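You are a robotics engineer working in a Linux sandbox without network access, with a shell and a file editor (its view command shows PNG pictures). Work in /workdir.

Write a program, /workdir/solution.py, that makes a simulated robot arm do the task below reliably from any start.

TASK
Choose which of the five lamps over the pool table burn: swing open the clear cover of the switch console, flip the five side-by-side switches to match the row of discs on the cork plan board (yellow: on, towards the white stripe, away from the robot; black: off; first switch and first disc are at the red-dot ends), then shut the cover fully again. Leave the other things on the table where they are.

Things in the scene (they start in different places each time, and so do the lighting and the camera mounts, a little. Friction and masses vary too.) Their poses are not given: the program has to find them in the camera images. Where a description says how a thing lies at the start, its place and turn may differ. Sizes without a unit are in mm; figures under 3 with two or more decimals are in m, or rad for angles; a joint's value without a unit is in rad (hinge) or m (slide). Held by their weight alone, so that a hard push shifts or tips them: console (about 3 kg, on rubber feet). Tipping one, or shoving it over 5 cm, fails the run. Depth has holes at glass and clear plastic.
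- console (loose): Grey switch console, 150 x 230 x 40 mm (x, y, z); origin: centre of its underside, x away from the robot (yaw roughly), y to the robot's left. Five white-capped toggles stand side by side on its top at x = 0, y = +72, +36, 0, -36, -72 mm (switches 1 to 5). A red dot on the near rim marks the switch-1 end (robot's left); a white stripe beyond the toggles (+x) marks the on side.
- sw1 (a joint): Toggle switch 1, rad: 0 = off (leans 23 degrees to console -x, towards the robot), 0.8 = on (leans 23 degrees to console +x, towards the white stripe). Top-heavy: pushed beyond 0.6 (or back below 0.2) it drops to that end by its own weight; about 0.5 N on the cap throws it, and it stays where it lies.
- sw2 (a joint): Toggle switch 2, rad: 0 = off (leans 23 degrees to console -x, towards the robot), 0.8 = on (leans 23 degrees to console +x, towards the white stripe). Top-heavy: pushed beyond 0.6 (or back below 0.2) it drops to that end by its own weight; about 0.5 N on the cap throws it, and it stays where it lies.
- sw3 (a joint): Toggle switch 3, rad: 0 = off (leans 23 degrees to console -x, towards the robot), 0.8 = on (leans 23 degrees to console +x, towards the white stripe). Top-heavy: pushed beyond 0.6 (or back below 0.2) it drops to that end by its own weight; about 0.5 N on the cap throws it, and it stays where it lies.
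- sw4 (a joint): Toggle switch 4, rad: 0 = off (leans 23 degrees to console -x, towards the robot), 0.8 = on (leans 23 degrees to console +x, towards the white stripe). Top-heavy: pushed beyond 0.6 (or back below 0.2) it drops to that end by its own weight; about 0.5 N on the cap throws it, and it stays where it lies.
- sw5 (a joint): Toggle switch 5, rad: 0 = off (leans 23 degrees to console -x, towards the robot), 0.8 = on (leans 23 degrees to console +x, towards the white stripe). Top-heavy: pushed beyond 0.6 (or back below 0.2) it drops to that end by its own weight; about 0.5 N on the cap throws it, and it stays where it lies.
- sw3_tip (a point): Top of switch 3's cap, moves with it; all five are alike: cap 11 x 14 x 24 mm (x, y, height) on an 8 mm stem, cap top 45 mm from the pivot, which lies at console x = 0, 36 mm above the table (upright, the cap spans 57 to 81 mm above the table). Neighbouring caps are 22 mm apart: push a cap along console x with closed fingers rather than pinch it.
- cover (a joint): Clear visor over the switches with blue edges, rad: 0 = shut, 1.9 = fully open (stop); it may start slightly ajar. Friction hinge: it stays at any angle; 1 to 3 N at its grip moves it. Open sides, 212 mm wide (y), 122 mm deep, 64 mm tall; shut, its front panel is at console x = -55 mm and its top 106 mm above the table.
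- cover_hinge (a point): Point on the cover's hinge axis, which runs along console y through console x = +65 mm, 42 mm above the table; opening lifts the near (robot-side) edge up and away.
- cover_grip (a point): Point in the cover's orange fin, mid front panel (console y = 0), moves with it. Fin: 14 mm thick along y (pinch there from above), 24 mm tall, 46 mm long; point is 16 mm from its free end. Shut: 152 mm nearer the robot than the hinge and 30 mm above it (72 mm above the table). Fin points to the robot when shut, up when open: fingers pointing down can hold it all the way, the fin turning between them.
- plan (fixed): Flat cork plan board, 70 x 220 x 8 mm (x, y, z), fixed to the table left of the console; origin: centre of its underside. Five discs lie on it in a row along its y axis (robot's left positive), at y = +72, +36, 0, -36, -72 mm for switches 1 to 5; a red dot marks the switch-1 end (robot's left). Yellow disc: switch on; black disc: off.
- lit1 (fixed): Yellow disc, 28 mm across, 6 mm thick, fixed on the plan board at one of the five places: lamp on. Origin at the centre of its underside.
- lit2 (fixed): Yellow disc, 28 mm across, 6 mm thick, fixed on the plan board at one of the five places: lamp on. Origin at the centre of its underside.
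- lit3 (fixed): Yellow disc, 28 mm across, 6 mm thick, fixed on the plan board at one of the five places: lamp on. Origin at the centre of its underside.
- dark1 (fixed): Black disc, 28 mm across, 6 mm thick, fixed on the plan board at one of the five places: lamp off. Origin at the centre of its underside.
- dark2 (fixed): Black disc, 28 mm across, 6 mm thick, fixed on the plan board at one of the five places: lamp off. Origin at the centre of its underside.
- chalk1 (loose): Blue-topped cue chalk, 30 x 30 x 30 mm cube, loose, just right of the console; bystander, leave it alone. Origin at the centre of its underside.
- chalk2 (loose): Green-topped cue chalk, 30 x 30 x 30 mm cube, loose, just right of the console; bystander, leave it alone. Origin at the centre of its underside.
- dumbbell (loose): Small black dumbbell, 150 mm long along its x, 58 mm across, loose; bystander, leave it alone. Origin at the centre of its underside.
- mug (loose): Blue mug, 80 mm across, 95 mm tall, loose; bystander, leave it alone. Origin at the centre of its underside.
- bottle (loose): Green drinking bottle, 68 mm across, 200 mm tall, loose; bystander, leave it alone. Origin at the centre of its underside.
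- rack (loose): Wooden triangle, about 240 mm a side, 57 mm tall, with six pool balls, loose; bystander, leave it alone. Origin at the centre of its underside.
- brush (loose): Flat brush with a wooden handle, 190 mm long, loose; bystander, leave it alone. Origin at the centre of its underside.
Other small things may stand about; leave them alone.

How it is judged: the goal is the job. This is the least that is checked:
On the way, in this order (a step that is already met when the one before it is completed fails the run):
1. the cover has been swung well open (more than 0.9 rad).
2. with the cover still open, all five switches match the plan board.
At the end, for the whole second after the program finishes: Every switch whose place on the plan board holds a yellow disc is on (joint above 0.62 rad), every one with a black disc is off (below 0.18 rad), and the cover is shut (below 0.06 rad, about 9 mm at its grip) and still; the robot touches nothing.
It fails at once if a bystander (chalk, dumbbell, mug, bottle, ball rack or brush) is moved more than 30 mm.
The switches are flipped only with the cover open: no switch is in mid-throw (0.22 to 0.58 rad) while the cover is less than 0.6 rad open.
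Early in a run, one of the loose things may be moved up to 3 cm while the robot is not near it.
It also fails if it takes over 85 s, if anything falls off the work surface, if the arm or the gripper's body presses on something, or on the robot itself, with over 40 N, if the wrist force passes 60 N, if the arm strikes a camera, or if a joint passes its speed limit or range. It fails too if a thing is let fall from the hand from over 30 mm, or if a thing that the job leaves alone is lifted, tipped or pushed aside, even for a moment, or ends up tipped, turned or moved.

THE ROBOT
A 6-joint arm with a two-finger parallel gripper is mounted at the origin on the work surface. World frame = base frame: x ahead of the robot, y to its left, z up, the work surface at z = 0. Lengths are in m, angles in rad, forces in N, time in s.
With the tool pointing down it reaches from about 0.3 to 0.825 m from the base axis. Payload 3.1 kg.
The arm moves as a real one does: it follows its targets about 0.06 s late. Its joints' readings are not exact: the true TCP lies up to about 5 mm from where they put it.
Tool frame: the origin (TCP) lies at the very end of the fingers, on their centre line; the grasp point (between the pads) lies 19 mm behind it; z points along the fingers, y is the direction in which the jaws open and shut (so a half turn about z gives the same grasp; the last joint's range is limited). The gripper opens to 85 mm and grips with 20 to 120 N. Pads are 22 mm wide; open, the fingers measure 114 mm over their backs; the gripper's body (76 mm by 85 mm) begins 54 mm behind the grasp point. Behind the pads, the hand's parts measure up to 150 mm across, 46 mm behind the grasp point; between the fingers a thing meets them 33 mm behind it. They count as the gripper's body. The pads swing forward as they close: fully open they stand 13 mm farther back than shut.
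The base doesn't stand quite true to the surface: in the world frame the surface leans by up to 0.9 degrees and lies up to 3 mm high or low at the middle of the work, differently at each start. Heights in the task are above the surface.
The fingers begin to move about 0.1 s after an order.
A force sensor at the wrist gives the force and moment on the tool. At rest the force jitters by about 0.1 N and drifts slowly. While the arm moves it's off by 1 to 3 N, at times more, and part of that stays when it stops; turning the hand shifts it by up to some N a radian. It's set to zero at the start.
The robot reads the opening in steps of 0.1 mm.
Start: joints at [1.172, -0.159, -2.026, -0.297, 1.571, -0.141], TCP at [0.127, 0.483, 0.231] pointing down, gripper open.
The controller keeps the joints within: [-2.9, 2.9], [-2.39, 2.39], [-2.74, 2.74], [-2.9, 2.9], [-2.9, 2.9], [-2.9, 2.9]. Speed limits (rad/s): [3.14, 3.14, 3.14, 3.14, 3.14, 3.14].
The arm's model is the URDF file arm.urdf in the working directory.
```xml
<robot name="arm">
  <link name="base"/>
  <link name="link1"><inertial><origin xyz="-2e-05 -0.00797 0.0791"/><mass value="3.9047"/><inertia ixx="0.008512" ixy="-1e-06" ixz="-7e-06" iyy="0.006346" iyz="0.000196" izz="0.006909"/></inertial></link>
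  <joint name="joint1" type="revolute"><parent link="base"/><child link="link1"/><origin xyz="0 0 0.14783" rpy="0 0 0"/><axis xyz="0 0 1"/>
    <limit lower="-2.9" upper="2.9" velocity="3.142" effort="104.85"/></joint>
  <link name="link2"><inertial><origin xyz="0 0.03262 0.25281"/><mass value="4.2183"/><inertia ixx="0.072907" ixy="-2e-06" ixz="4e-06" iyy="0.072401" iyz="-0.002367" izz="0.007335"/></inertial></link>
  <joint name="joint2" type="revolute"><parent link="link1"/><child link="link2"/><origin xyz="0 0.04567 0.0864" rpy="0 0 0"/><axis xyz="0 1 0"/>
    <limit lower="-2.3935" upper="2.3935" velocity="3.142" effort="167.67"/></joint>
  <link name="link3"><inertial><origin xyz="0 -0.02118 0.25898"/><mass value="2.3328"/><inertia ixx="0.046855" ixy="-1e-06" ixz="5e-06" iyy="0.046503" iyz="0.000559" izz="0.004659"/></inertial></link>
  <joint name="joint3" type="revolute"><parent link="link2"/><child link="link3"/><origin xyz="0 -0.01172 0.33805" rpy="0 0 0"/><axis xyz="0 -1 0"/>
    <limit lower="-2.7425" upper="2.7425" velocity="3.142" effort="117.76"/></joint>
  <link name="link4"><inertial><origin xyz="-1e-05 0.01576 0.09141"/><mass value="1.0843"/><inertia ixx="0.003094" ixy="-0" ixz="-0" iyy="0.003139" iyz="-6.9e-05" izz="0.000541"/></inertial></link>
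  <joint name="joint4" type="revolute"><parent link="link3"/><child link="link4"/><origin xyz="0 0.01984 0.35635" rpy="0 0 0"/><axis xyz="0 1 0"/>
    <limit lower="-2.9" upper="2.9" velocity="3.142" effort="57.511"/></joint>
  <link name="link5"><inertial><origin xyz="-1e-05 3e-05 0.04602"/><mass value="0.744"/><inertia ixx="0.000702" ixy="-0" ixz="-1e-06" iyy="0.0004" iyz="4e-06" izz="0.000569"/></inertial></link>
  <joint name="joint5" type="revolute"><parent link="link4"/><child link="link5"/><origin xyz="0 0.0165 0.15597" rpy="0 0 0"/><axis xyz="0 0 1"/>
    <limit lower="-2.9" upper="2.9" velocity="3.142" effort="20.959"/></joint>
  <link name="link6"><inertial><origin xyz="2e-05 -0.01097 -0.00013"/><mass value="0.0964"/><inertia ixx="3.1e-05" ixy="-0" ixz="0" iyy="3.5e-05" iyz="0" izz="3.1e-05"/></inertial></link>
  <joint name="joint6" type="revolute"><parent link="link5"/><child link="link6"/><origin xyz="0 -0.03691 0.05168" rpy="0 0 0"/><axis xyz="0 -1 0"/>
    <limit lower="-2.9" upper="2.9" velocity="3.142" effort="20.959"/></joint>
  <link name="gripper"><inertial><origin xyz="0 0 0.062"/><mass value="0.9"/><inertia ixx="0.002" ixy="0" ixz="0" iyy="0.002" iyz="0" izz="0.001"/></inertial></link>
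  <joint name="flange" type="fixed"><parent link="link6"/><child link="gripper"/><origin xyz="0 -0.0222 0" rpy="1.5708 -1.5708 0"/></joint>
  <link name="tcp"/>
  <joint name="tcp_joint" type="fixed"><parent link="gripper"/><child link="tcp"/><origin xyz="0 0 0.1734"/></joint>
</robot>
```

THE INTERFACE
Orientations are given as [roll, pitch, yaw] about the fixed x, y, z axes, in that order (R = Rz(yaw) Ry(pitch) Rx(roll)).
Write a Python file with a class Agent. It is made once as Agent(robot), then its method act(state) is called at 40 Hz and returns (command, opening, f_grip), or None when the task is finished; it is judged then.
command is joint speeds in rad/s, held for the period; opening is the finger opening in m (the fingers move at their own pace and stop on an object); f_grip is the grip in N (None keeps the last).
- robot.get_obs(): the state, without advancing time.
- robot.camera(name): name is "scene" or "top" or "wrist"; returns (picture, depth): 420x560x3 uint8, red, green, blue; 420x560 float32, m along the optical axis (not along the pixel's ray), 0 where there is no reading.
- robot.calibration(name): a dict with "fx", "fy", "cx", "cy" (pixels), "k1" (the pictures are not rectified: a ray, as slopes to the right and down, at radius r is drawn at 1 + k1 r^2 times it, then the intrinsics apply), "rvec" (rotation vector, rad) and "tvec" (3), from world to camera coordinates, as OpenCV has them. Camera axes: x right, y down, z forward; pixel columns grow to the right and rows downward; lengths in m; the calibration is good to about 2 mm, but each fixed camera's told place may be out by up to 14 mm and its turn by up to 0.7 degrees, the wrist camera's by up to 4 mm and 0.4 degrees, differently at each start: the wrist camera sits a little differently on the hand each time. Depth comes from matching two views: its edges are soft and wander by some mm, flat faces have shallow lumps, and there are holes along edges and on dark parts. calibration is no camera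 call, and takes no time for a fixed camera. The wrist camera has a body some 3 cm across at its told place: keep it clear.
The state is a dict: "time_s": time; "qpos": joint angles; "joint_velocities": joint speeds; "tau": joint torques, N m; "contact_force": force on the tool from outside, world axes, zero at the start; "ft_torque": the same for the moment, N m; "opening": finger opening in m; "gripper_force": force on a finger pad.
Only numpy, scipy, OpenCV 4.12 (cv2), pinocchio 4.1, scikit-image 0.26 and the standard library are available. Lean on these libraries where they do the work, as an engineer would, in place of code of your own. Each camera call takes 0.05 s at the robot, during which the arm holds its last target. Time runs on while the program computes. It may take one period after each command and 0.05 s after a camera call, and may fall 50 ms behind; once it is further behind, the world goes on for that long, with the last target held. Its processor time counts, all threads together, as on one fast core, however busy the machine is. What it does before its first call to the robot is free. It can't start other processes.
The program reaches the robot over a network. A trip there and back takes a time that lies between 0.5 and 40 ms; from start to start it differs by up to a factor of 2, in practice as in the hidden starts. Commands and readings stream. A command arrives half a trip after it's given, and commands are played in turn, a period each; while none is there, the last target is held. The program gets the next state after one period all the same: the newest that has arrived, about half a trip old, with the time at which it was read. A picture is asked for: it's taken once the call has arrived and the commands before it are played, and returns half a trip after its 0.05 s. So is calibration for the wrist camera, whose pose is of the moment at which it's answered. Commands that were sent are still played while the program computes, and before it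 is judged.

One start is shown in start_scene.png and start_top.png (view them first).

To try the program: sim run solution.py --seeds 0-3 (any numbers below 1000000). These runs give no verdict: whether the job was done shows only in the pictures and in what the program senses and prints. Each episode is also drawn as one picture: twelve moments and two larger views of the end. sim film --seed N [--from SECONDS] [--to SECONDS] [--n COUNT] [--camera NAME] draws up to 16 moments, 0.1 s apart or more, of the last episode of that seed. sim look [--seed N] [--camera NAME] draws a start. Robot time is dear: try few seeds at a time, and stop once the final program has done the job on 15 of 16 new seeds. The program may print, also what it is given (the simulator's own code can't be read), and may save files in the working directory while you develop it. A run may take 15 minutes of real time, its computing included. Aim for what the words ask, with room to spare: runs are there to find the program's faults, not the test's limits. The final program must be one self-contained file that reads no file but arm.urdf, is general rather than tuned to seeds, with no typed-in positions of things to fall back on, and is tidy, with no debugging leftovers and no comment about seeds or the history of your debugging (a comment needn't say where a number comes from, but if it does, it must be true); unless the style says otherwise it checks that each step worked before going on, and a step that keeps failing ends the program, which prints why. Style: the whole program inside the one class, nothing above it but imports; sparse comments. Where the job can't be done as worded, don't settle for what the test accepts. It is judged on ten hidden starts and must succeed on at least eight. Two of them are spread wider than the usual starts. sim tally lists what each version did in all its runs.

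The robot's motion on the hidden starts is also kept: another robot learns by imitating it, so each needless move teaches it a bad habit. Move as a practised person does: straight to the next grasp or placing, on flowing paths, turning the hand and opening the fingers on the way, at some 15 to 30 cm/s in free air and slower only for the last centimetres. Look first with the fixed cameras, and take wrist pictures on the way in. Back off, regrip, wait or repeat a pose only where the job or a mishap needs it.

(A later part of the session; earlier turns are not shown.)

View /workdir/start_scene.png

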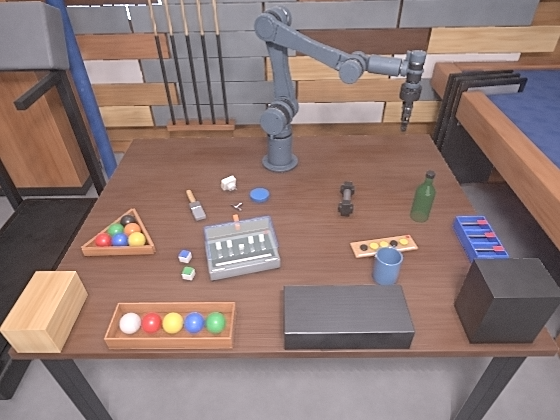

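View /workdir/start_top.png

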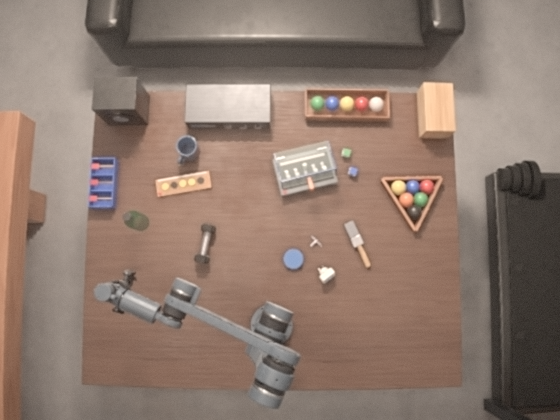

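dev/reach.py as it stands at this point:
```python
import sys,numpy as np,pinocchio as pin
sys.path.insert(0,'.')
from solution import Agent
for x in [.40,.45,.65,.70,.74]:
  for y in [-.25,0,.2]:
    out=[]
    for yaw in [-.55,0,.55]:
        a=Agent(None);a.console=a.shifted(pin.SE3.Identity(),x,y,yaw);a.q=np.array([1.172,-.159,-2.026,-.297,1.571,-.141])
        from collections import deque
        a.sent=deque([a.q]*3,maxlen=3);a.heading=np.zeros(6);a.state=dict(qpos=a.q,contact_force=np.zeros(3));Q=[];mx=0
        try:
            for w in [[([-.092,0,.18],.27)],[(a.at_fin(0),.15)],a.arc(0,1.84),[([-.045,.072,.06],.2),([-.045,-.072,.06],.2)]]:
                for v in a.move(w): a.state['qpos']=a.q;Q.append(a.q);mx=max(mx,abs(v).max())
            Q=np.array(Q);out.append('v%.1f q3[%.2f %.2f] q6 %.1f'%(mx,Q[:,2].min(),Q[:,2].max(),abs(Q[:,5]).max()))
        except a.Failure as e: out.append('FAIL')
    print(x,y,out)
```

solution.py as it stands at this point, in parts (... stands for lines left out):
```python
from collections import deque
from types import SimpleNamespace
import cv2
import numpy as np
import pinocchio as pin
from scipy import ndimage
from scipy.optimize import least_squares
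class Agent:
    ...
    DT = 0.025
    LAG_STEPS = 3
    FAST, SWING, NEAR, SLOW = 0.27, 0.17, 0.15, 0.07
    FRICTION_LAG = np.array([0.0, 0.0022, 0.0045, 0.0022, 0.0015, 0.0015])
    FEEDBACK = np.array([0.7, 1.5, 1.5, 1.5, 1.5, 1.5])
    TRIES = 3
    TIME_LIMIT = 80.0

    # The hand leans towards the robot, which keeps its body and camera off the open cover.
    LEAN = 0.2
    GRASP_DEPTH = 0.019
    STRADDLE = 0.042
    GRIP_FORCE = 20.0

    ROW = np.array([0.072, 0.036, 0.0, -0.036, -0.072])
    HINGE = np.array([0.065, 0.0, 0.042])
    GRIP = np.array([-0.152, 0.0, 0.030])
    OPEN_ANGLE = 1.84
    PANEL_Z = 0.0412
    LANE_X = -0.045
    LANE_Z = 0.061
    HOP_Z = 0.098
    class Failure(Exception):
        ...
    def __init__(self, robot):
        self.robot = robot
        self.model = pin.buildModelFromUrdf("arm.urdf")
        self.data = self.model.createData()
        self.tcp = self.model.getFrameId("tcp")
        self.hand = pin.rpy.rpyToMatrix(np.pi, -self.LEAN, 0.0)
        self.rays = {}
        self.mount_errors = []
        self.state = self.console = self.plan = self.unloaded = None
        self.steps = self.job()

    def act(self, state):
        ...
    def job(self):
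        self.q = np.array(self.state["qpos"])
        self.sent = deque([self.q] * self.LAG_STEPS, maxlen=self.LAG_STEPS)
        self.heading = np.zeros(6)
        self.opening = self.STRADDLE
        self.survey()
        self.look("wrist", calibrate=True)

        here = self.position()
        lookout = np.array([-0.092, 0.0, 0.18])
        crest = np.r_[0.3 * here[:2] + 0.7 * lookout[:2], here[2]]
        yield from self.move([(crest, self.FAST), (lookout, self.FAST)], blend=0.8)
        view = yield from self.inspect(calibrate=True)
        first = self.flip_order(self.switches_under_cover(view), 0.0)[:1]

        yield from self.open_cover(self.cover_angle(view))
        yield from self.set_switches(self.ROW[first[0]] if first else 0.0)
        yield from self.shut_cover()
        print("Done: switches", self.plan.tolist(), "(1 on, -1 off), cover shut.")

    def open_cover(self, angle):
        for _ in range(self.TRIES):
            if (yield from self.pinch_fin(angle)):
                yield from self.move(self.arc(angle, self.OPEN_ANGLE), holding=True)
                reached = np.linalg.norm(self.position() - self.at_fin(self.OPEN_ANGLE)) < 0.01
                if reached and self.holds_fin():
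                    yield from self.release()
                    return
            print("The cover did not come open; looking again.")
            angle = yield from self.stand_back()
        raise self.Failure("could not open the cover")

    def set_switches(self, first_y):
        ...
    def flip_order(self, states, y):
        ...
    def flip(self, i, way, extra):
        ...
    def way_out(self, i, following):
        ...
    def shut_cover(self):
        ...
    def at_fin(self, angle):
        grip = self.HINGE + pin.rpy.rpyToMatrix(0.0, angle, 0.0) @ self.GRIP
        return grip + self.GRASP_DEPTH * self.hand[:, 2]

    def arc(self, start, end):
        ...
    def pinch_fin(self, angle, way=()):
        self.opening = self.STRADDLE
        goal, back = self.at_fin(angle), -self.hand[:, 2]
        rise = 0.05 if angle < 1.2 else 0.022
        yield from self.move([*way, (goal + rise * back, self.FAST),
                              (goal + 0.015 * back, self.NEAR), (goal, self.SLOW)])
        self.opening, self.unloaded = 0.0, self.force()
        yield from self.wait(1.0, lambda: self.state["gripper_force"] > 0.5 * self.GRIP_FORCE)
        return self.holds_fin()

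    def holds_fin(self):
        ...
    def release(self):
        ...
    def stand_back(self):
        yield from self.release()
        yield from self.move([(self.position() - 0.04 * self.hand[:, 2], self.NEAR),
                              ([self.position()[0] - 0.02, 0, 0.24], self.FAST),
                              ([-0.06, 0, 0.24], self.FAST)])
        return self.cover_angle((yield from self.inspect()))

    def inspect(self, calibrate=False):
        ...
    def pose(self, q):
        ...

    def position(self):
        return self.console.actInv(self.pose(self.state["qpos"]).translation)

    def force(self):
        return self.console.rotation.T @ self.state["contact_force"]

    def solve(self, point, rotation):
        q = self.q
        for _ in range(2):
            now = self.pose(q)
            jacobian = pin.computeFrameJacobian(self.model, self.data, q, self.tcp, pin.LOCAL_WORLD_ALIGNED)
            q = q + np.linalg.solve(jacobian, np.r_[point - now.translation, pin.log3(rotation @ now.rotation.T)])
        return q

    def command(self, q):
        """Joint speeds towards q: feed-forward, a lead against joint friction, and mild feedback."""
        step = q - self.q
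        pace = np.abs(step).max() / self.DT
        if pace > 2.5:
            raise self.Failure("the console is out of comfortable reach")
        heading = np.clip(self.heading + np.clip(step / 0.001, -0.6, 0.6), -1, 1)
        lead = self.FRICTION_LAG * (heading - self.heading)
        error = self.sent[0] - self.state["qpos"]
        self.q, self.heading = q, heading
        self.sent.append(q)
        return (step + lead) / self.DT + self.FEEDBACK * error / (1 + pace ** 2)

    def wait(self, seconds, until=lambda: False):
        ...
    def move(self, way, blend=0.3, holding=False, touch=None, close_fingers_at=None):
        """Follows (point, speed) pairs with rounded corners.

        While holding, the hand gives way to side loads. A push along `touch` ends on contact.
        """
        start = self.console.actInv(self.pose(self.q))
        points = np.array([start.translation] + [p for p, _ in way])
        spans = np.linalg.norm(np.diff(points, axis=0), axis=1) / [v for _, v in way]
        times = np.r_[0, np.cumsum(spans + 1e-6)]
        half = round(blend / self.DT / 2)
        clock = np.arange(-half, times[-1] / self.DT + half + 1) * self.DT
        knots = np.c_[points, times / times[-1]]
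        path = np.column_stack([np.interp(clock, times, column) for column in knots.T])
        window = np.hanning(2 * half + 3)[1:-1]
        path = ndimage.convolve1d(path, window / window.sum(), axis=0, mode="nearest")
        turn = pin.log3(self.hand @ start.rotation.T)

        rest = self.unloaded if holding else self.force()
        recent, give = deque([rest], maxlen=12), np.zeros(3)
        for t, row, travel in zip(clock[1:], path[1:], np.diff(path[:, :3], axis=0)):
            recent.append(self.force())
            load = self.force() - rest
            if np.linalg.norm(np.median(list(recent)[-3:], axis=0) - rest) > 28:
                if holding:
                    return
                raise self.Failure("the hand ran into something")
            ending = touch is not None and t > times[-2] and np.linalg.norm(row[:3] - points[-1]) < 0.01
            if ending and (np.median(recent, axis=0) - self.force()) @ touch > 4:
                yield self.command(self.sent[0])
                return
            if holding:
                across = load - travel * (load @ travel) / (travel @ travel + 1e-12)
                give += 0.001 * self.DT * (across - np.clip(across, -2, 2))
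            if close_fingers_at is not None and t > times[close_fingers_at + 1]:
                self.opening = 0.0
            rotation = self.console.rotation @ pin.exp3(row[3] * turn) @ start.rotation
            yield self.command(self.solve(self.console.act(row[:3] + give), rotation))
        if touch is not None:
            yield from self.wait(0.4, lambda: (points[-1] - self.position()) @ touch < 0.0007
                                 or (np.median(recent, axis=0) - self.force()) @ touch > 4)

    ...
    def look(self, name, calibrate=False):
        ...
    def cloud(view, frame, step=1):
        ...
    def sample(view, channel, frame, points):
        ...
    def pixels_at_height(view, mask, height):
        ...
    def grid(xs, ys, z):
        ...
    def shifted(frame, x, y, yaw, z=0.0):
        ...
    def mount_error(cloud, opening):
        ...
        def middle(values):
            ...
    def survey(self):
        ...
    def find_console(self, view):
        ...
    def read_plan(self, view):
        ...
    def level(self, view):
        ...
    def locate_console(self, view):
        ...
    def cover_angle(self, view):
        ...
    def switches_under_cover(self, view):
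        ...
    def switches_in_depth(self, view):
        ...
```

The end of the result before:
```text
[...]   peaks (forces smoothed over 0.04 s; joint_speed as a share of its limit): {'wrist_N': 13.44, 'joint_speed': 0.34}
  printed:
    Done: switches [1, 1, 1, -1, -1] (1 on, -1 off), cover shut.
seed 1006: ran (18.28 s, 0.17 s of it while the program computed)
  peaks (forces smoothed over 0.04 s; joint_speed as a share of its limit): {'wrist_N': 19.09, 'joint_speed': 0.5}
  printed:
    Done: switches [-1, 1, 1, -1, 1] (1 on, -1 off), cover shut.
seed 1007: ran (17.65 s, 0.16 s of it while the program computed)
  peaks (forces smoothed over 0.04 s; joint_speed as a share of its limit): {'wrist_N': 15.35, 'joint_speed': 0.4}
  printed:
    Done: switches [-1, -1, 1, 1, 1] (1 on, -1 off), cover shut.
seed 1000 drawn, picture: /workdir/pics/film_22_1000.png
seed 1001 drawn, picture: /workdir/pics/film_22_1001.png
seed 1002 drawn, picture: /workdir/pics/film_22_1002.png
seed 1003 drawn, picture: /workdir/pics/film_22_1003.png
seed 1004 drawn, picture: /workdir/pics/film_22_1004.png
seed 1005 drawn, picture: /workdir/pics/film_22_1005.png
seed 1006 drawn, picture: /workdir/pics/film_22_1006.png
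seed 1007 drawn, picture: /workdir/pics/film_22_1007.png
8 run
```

```bash
cd /workdir; cp solution.py dev/v_prev.py; python3 - <<'E'
s=open('solution.py').read()
def rep(a,b):
    global s
    assert s.count(a)==1,a
    s=s.replace(a,b)
rep("        self.hand = pin.rpy.rpyToMatrix(np.pi, -self.LEAN, 0.0)\n","")
rep("""    # The hand leans towards the robot, which keeps its body and camera off the open cover.
    LEAN = 0.2
""","""    LEAN = 0.2
""")
rep("""        here = self.position()
        lookout = np.array([-0.092, 0.0, 0.18])
        crest = np.r_[0.3 * here[:2] + 0.7 * lookout[:2], here[2]]
        yield from self.move([(crest, self.FAST), (lookout, self.FAST)], blend=0.8)
""","""        yield from self.move(self.way_in(np.array([-0.092, 0.0, 0.18])), blend=0.8)
""")
rep("""    def open_cover(self""","""    def way_in(self, goal):
        \"\"\"Stays high for most of the way and curves round the base if the straight line comes close.\"\"\"
        start = self.pose(self.q).translation
        points = np.linspace(start, self.console.act(goal), 11)[1:8]
        points[:, :2] *= np.maximum(1, 0.36 / np.linalg.norm(points[:, :2], axis=1, keepdims=True))
        points[:, 2] = start[2]
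        return [(self.console.actInv(p), self.FAST) for p in points] + [(goal, self.FAST)]

    def open_cover(self""")
rep("""        return grip + self.GRASP_DEPTH * self.hand[:, 2]
""","""        return grip + self.GRASP_DEPTH * self.hand(self.lean(grip - [0, 0, self.GRASP_DEPTH]))[:, 2]
""")
rep("""        goal, back = self.at_fin(angle), -self.hand[:, 2]
""","""        goal = self.at_fin(angle)
        back = -self.hand(self.lean(goal))[:, 2]
""")
rep("self.position() - 0.04 * self.hand[:, 2]","self.position() + [-0.008, 0, 0.04]")
rep("""    def solve(self""","""    def lean(self, point):
        \"\"\"Leaning towards the robot keeps the hand and its camera off the open cover.

        Close to the base the hand stands straighter, or the elbow would fold past its limit.
        \"\"\"
        x, y, z = self.console.act(np.array(point))
        return np.clip(2 * (np.hypot(np.hypot(x, y) - 0.21, z - 0.03) - 0.16), -0.1, self.LEAN)

    @staticmethod
    def hand(lean):
        return pin.rpy.rpyToMatrix(np.pi, -lean, 0.0)

    def solve(self""")
rep("        if pace > 2.5:\n","        if pace > 2.5 or (np.abs(q) > self.model.upperPositionLimit - 0.01).any():\n")
rep("""        window = np.hanning""","""        path = np.c_[path, [self.lean(row[:3]) for row in path]]
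        window = np.hanning""")
rep("turn = pin.log3(self.hand @ start.rotation.T)","askew = pin.log3(start.rotation @ self.hand(path[0, 4]).T)")
rep("pin.exp3(row[3] * turn) @ start.rotation","pin.exp3((1 - row[3]) * askew) @ self.hand(row[4])")
open('solution.py','w').write(s)
s=open('dev/reach.py').read()
s=s.replace("[[([-.092,0,.18],.27)],","[a.way_in(np.r_[-.092,0,.18]),").replace("[.40,.45,.65,.70,.74]","[.40,.42,.45,.48,.52,.74]").replace("for v in a.move(w)","for v in a.move(w,blend=.3 if Q else .8)")
open('dev/reach.py','w').write(s)
E
python3 dev/reach.py
cat > dev/near.py <<'E'

Logged = Agent
class Agent(Logged):
    def lean(s,point):
        x,y,z=s.console.act(np.array(point)); off=np.linalg.norm(s.console.translation[:2])-0.44
        return np.clip(2*(np.hypot(np.hypot(x,y)-off-0.21,z-0.03)-0.16),-0.1,s.LEAN)
E
cat solution.py dev/hook.py dev/near.py > dev/dbgn.py; sim run dev/dbgn.py --seeds 45
```

```text
0.4 -0.25 ['v0.8 q3[-2.65 -2.01] q6 0.4', 'v0.8 q3[-2.62 -2.03] q6 1.0', 'v0.8 q3[-2.60 -2.03] q6 1.6']
0.4 0 ['v0.8 q3[-2.73 -2.03] q6 0.6', 'FAIL', 'FAIL']
0.4 0.2 ['v1.0 q3[-2.68 -2.03] q6 1.1', 'v0.7 q3[-2.67 -2.03] q6 0.5', 'v0.7 q3[-2.68 -2.03] q6 0.5']
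0.42 -0.25 ['v0.8 q3[-2.63 -1.95] q6 0.3', 'v0.8 q3[-2.59 -1.98] q6 0.9', 'v0.8 q3[-2.57 -2.03] q6 1.5']
0.42 0 ['v0.8 q3[-2.70 -2.03] q6 0.6', 'v0.8 q3[-2.71 -2.03] q6 0.4', 'v0.8 q3[-2.70 -2.03] q6 1.0']
0.42 0.2 ['v1.0 q3[-2.64 -2.03] q6 1.1', 'v0.7 q3[-2.64 -2.03] q6 0.5', 'v0.7 q3[-2.66 -2.03] q6 0.5']
0.45 -0.25 ['v0.8 q3[-2.59 -1.86] q6 0.3', 'v0.8 q3[-2.55 -1.89] q6 0.9', 'v0.8 q3[-2.51 -1.99] q6 1.5']
0.45 0 ['v0.7 q3[-2.66 -2.03] q6 0.6', 'v0.8 q3[-2.68 -2.03] q6 0.4', 'v0.8 q3[-2.66 -2.03] q6 1.0']
0.45 0.2 ['v0.9 q3[-2.59 -2.03] q6 1.1', 'v0.7 q3[-2.60 -1.96] q6 0.5', 'v0.7 q3[-2.62 -1.94] q6 0.5']
0.48 -0.25 ['v0.8 q3[-2.54 -1.77] q6 0.2', 'v0.8 q3[-2.50 -1.80] q6 0.8', 'v0.8 q3[-2.45 -1.89] q6 1.4']
0.48 0 ['v0.7 q3[-2.62 -2.02] q6 0.6', 'v0.8 q3[-2.64 -1.98] q6 0.3', 'v0.8 q3[-2.60 -2.01] q6 0.9']
0.48 0.2 ['v0.8 q3[-2.54 -1.95] q6 1.0', 'v0.6 q3[-2.55 -1.86] q6 0.4', 'v0.7 q3[-2.57 -1.85] q6 0.5']
0.52 -0.25 ['v0.8 q3[-2.48 -1.63] q6 0.2', 'v0.8 q3[-2.46 -1.66] q6 0.8', 'v0.8 q3[-2.42 -1.76] q6 1.4']
0.52 0 ['v0.7 q3[-2.55 -1.88] q6 0.6', 'v0.8 q3[-2.58 -1.84] q6 0.3', 'v0.8 q3[-2.53 -1.88] q6 0.9']
0.52 0.2 ['v0.8 q3[-2.45 -1.82] q6 1.0', 'v0.7 q3[-2.47 -1.73] q6 0.4', 'v0.7 q3[-2.50 -1.71] q6 0.5']
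0.74 -0.25 ['v1.3 q3[-2.34 -0.48] q6 0.2', 'v1.5 q3[-2.37 -0.51] q6 0.6', 'v1.1 q3[-2.37 -0.74] q6 1.1']
0.74 0 ['v0.7 q3[-2.20 -0.91] q6 0.6', 'v1.0 q3[-2.25 -0.83] q6 0.3', 'v1.0 q3[-2.27 -0.91] q6 0.8']
0.74 0.2 ['v0.7 q3[-2.07 -0.82] q6 0.9', 'v1.1 q3[-2.11 -0.64] q6 0.3', 'v1.3 q3[-2.14 -0.64] q6 0.5']
seed 45: ran (21.98 s, 0.15 s of it while the program computed)
  peaks (forces smoothed over 0.04 s; joint_speed as a share of its limit): {'wrist_N': 19.01, 'joint_speed': 0.3}
  printed:
    3.88 move [-92.   0. 180.] err [ 2.  -2.2  2.2] F [-3.4 -4.4 -1.9] [2.6 2.1 1.6] op 0.0421
    3.88 locate True [-42.9  18.7   1.7] yaw -0.002
       angle 0.285
    4.87 move [-72.  -0.  95.] err [ 1.9  3.8 -0.8] F [-0.8 -1.8 -0.9] [2.  1.2 2.8] op 0.0421
    6.94 move [138.  -0. 162.] err [1.6 0.2 2.9] F [-7.9  0.  -7.7] [ 0.5 11.8  6.9] op 0.0137
    8.37 move [-45.  72.  98.] err [ 0.6  2.9 -0.7] F [-1.9 -4.  -2.2] [2.5 0.7 3.6] op 0.0000
    8.44 locate True [0.  0.5 0.2] yaw 0.001
       sw [-1 -1  1 -1 -1]
    9.64 move [-5. 72. 70.] err [ 1.8 -0.4  1.2] F [-1.4 -1.4 -2.7] [0.9 1.2 1.2] op 0.0000
    11.07 move [-5. 36. 70.] err [1.1 0.2 0.6] F [-3.3 -5.3 -2.3] [1.9 1.4 1.1] op 0.0000
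    12.89 move [ 6.  0. 73.] err [-2.1 -0.2 -1. ] F [-1.8 -1.4 -1.7] [2.1 1.8 1.5] op 0.0000
    14.84 move [ -5. -72.  70.] err [1.9 0.6 0.4] F [-2.3 -3.1 -2.1] [2.1 1.2 2.3] op 0.0000
    15.54 move [-32. -50. 110.] err [ 1.2  2.7 -0.6] F [-1.5 -1.  -2.6] [1.1 0.9 1.7] op 0.0000
    15.69 locate True [-0.  -0.5 -0.3] yaw -0.001
       sw [ 1  1 -1 -1  1]
    17.07 move [138.  -0. 162.] err [-0.5  0.5 -2. ] F [-4.5 -3.5 -1.3] [2.8 1.4 3.1] op 0.0421
    19.65 move [-88.  -0.  47.] err [1.  0.2 3.2] F [-4.7 -4.5 -7.5] [ 6.7  8.8 10.6] op 0.0137
    20.48 move [-95.   0. 150.] err [-1.2 -3.9  2. ] F [-1.6 -0.6 -1.9] [1.2 1.7 2.2] op 0.0421
    20.62 locate True [0.6 0.7 0.3] yaw 0.002
       angle 0.005
    Done: switches [1, 1, -1, -1, 1] (1 on, -1 off), cover shut.
    data/r_224306_2237.pkl [ 0.486 -0.165  0.002] mount [[-2.1, -0.3, 0.0], [-2.1, -0.3, -0.4]]
seed 45 drawn, picture: /workdir/pics/film_23_45.png
1 run
```

```bash
cd /workdir; md5sum solution.py; sim run solution.py --seeds 2000-2007 | tee /tmp/f1.txt | grep -v -e drawn -e printed:
```

```text
c58696c2070ecaf3f945eab666339729  solution.py
seed 2000: ran (22.12 s, 0.17 s of it while the program computed)
  peaks (forces smoothed over 0.04 s; joint_speed as a share of its limit): {'wrist_N': 19.99, 'joint_speed': 0.33}
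    Done: switches [1, -1, -1, 1, 1] (1 on, -1 off), cover shut.
seed 2001: ran (18.34 s, 0.21 s of it while the program computed)
  peaks (forces smoothed over 0.04 s; joint_speed as a share of its limit): {'wrist_N': 11.42, 'joint_speed': 0.38}
    Done: switches [1, -1, 1, -1, 1] (1 on, -1 off), cover shut.
seed 2002: ran (17.72 s, 0.17 s of it while the program computed)
  peaks (forces smoothed over 0.04 s; joint_speed as a share of its limit): {'wrist_N': 16.68, 'joint_speed': 0.37}
    Done: switches [-1, 1, 1, -1, 1] (1 on, -1 off), cover shut.
seed 2003: ran (18.14 s, 0.16 s of it while the program computed)
  peaks (forces smoothed over 0.04 s; joint_speed as a share of its limit): {'wrist_N': 15.69, 'joint_speed': 0.38}
    Done: switches [1, -1, 1, -1, 1] (1 on, -1 off), cover shut.
seed 2004: ran (18.87 s, 0.14 s of it while the program computed)
  peaks (forces smoothed over 0.04 s; joint_speed as a share of its limit): {'wrist_N': 15.21, 'joint_speed': 0.35}
    Done: switches [1, -1, 1, -1, 1] (1 on, -1 off), cover shut.
seed 2005: ran (22.08 s, 0.12 s of it while the program computed)
  peaks (forces smoothed over 0.04 s; joint_speed as a share of its limit): {'wrist_N': 18.17, 'joint_speed': 0.39}
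    Done: switches [1, 1, -1, 1, -1] (1 on, -1 off), cover shut.
seed 2006: ran (17.84 s, 0.16 s of it while the program computed)
  peaks (forces smoothed over 0.04 s; joint_speed as a share of its limit): {'wrist_N': 11.43, 'joint_speed': 0.39}
    Done: switches [1, 1, 1, -1, -1] (1 on, -1 off), cover shut.
seed 2007: ran (18.02 s, 0.17 s of it while the program computed)
  peaks (forces smoothed over 0.04 s; joint_speed as a share of its limit): {'wrist_N': 17.04, 'joint_speed': 0.32}
    Done: switches [-1, 1, 1, 1, -1] (1 on, -1 off), cover shut.
8 run
```

```bash
cd /workdir; sim run solution.py --seeds 2008-2015 | tee /tmp/f2.txt | grep -v -e drawn -e printed:; python3 - <<'E'
import cv2,numpy as np
for k in (1,2):
    fs=[l.split()[-1] for l in open(f'/tmp/f{k}.txt') if 'drawn' in l];T=[]
    for f in fs:
        im=cv2.imread(f);t=np.hstack([im[690:990,60:560],cv2.resize(im[790:990,710:1090],(570,300),interpolation=cv2.INTER_CUBIC)])
        cv2.putText(t,f[-8:-4],(5,25),0,.8,(255,255,255),2);T.append(t)
    cv2.imwrite(f'pics/end{k}.png',np.vstack([np.hstack(T[i:i+2]) for i in range(0,8,2)]))
E
sim tally
```

View /workdir/pics/end1.png

View /workdir/pics/end2.png

```text
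seed 2008: ran (18.42 s, 0.16 s of it while the program computed)
  peaks (forces smoothed over 0.04 s; joint_speed as a share of its limit): {'wrist_N': 15.84, 'joint_speed': 0.38}
    Done: switches [-1, 1, 1, -1, 1] (1 on, -1 off), cover shut.
seed 2009: ran (21.31 s, 0.17 s of it while the program computed)
  peaks (forces smoothed over 0.04 s; joint_speed as a share of its limit): {'wrist_N': 20.13, 'joint_speed': 0.37}
    Done: switches [1, -1, -1, 1, 1] (1 on, -1 off), cover shut.
seed 2010: ran (17.99 s, 0.16 s of it while the program computed)
  peaks (forces smoothed over 0.04 s; joint_speed as a share of its limit): {'wrist_N': 19.26, 'joint_speed': 0.4}
    Done: switches [1, 1, 1, -1, -1] (1 on, -1 off), cover shut.
seed 2011: ran (21.89 s, 0.16 s of it while the program computed)
  peaks (forces smoothed over 0.04 s; joint_speed as a share of its limit): {'wrist_N': 14.2, 'joint_speed': 0.33}
    Done: switches [1, 1, -1, -1, 1] (1 on, -1 off), cover shut.
seed 2012: ran (18.27 s, 0.15 s of it while the program computed)
  peaks (forces smoothed over 0.04 s; joint_speed as a share of its limit): {'wrist_N': 15.09, 'joint_speed': 0.38}
    Done: switches [1, -1, 1, 1, -1] (1 on, -1 off), cover shut.
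seed 2013: ran (21.97 s, 0.14 s of it while the program computed)
  peaks (forces smoothed over 0.04 s; joint_speed as a share of its limit): {'wrist_N': 15.64, 'joint_speed': 0.35}
    Done: switches [1, 1, -1, 1, -1] (1 on, -1 off), cover shut.
seed 2014: ran (18.42 s, 0.16 s of it while the program computed)
  peaks (forces smoothed over 0.04 s; joint_speed as a share of its limit): {'wrist_N': 18.91, 'joint_speed': 0.4}
    Done: switches [1, -1, 1, -1, 1] (1 on, -1 off), cover shut.
seed 2015: ran (21.69 s, 0.16 s of it while the program computed)
  peaks (forces smoothed over 0.04 s; joint_speed as a share of its limit): {'wrist_N': 10.38, 'joint_speed': 0.31}
    Done: switches [1, 1, -1, -1, 1] (1 on, -1 off), cover shut.
8 run
version 1, dev/grab.py: 1 runs, on seeds 0; peak wrist force 0 N, highest fall 0 mm, largest shift of a thing to be left alone 0 mm
version 2, dev/explore.py: 3 runs, on seeds 0-2; peak wrist force 2 N, highest fall 0 mm, largest shift of a thing to be left alone 0 mm
version 3, dev/dbg.py: 2 runs, on seeds 0-1; peak wrist force 29 N, highest fall 0 mm, largest shift of a thing to be left alone 0 mm
version 4, dev/dbg.py: 3 runs, on seeds 0,3-4; peak wrist force 25 N, highest fall 0 mm, largest shift of a thing to be left alone 0 mm
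version 5, dev/dbg.py: 4 runs, on seeds 3,7,28,45; peak wrist force 16 N, highest fall 0 mm, largest shift of a thing to be left alone 0 mm
version 6, dev/dbgf.py: 1 runs, on seeds 9; peak wrist force 20 N, highest fall 0 mm, largest shift of a thing to be left alone 0 mm
version 7, solution.py: 8 runs, on seeds 1000-1007; peak wrist force 19 N, highest fall 0 mm, largest shift of a thing to be left alone 0 mm
version 8, dev/dbgn.py: 1 runs, on seeds 45; peak wrist force 19 N, highest fall 0 mm, largest shift of a thing to be left alone 0 mm
version 9, solution.py as it stands: 16 runs, on seeds 2000-2015; peak wrist force 20 N, highest fall 0 mm, largest shift of a thing to be left alone 0 mm
```

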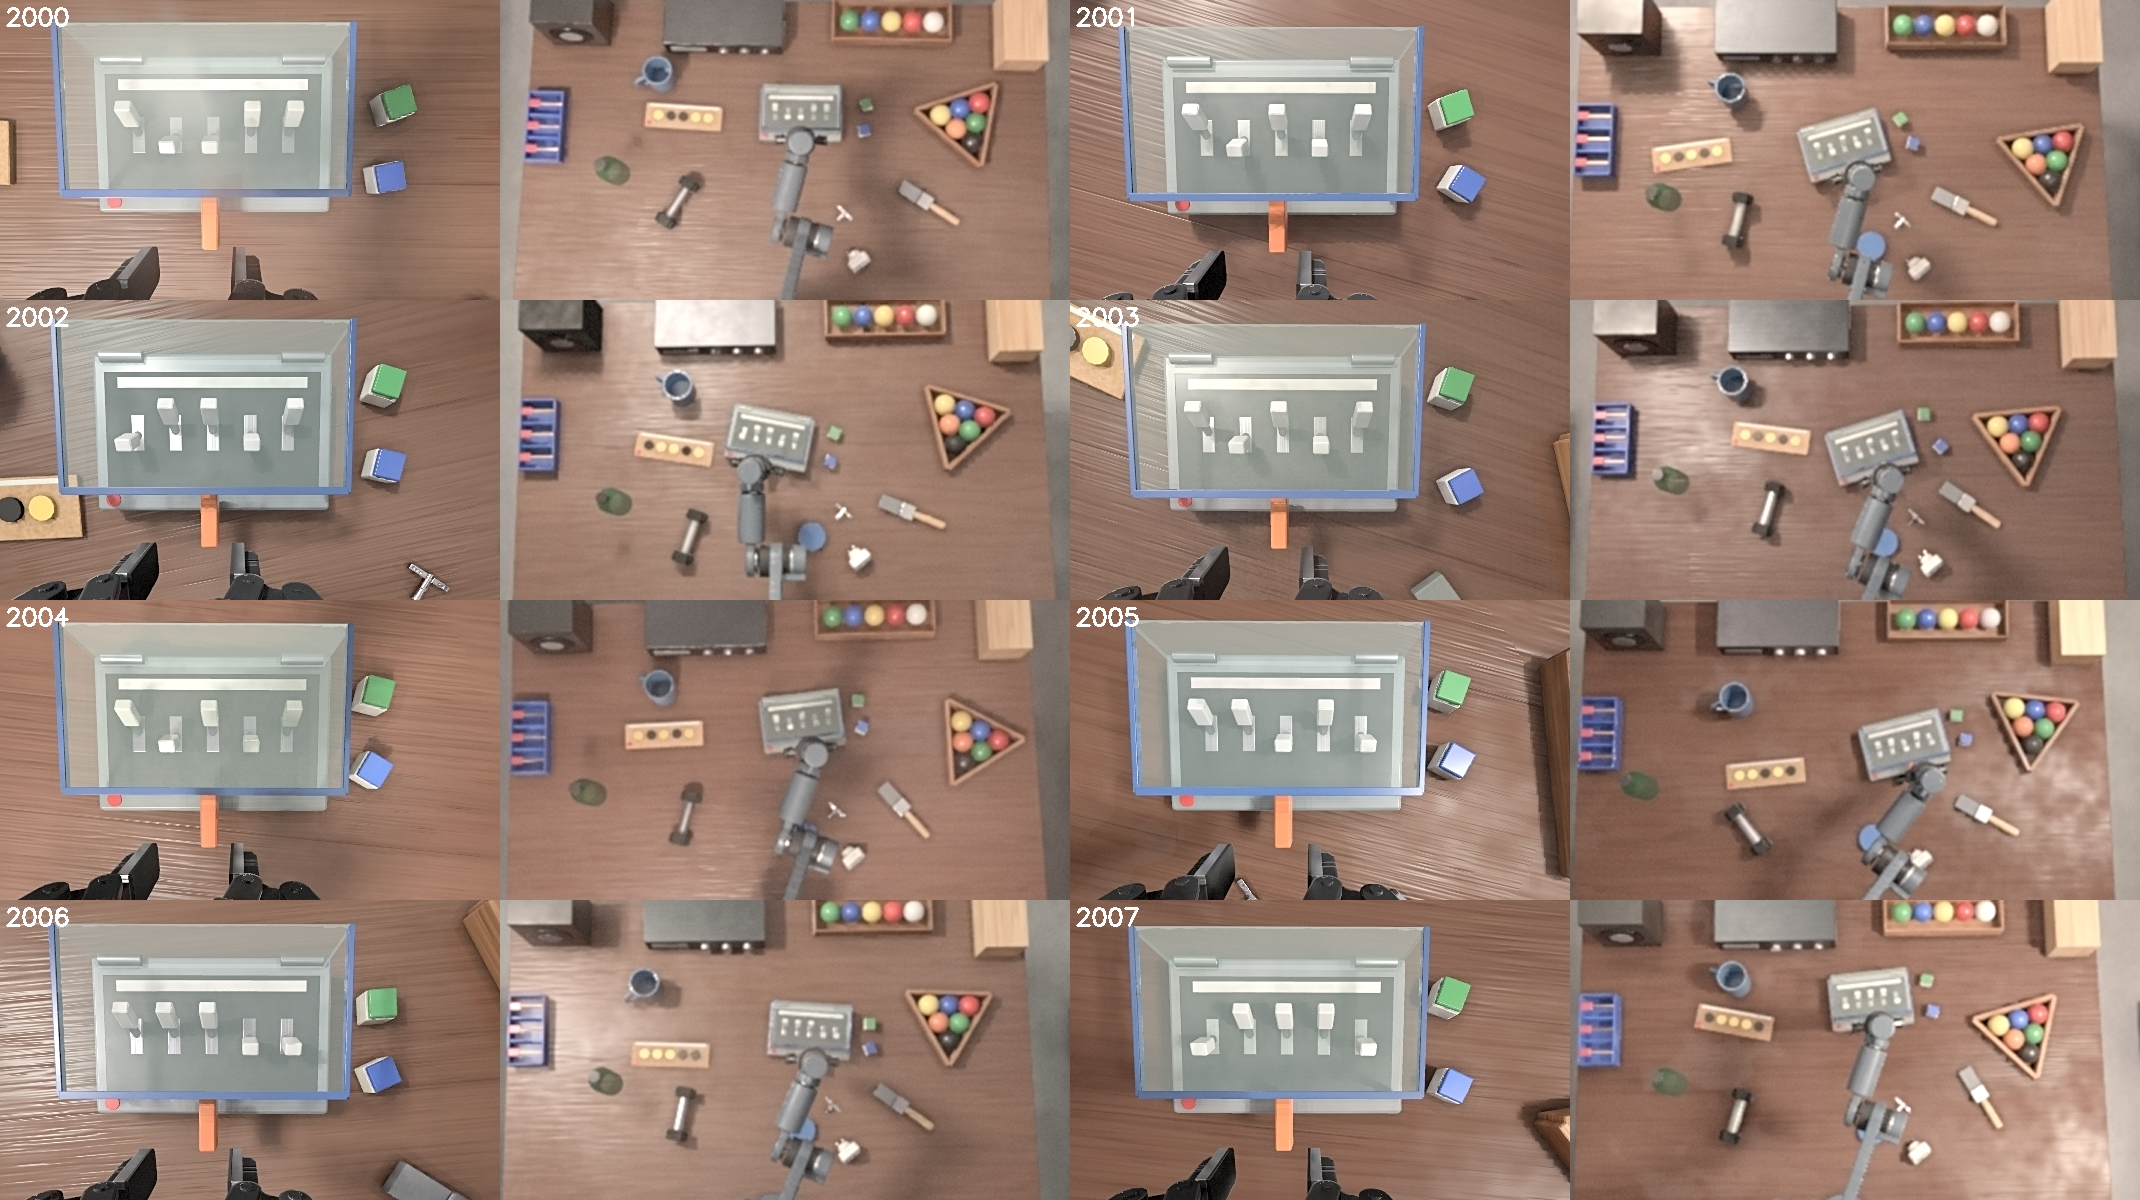

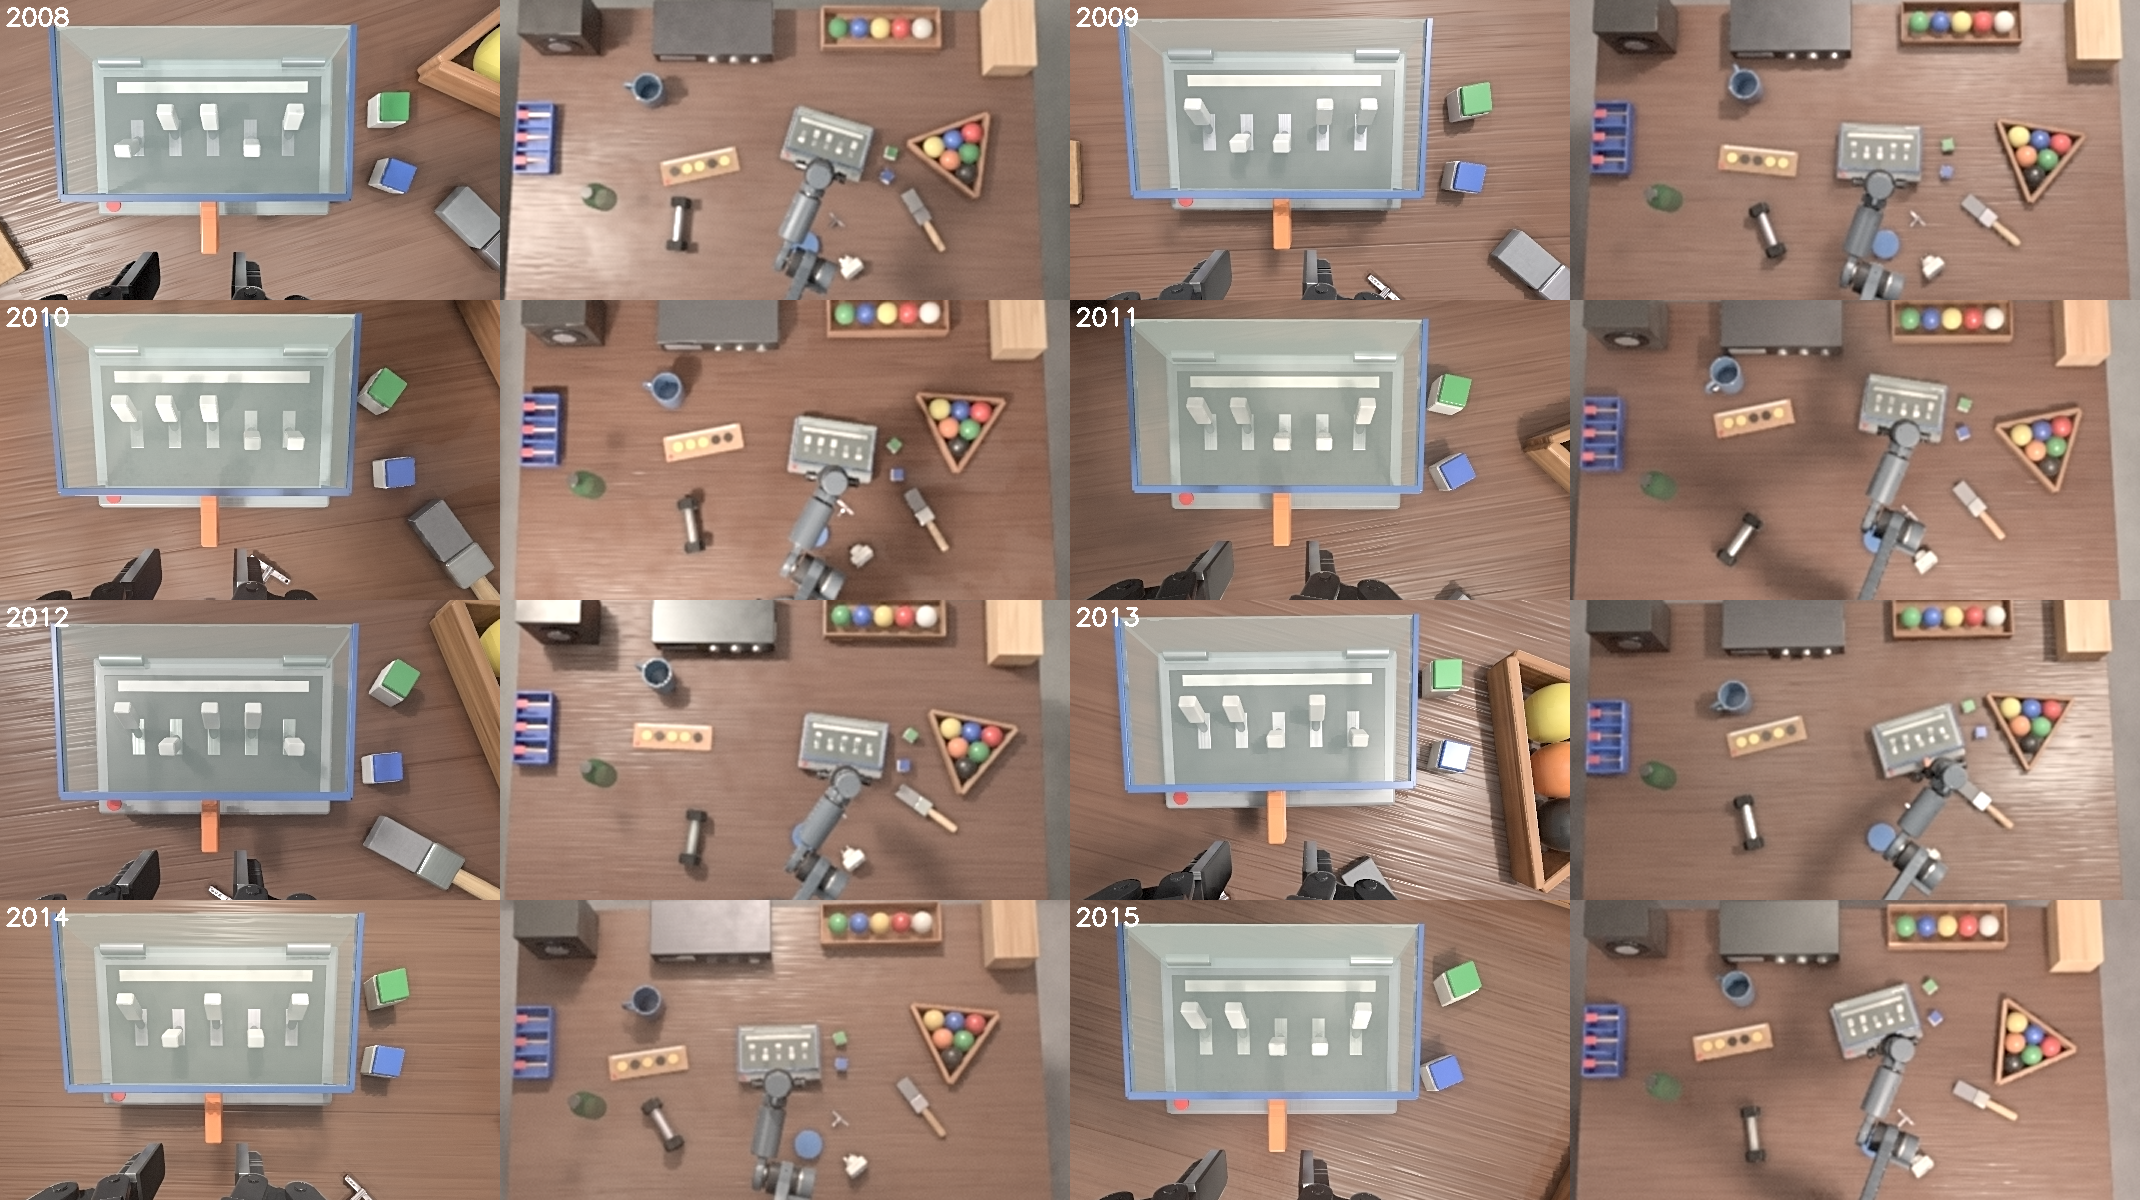

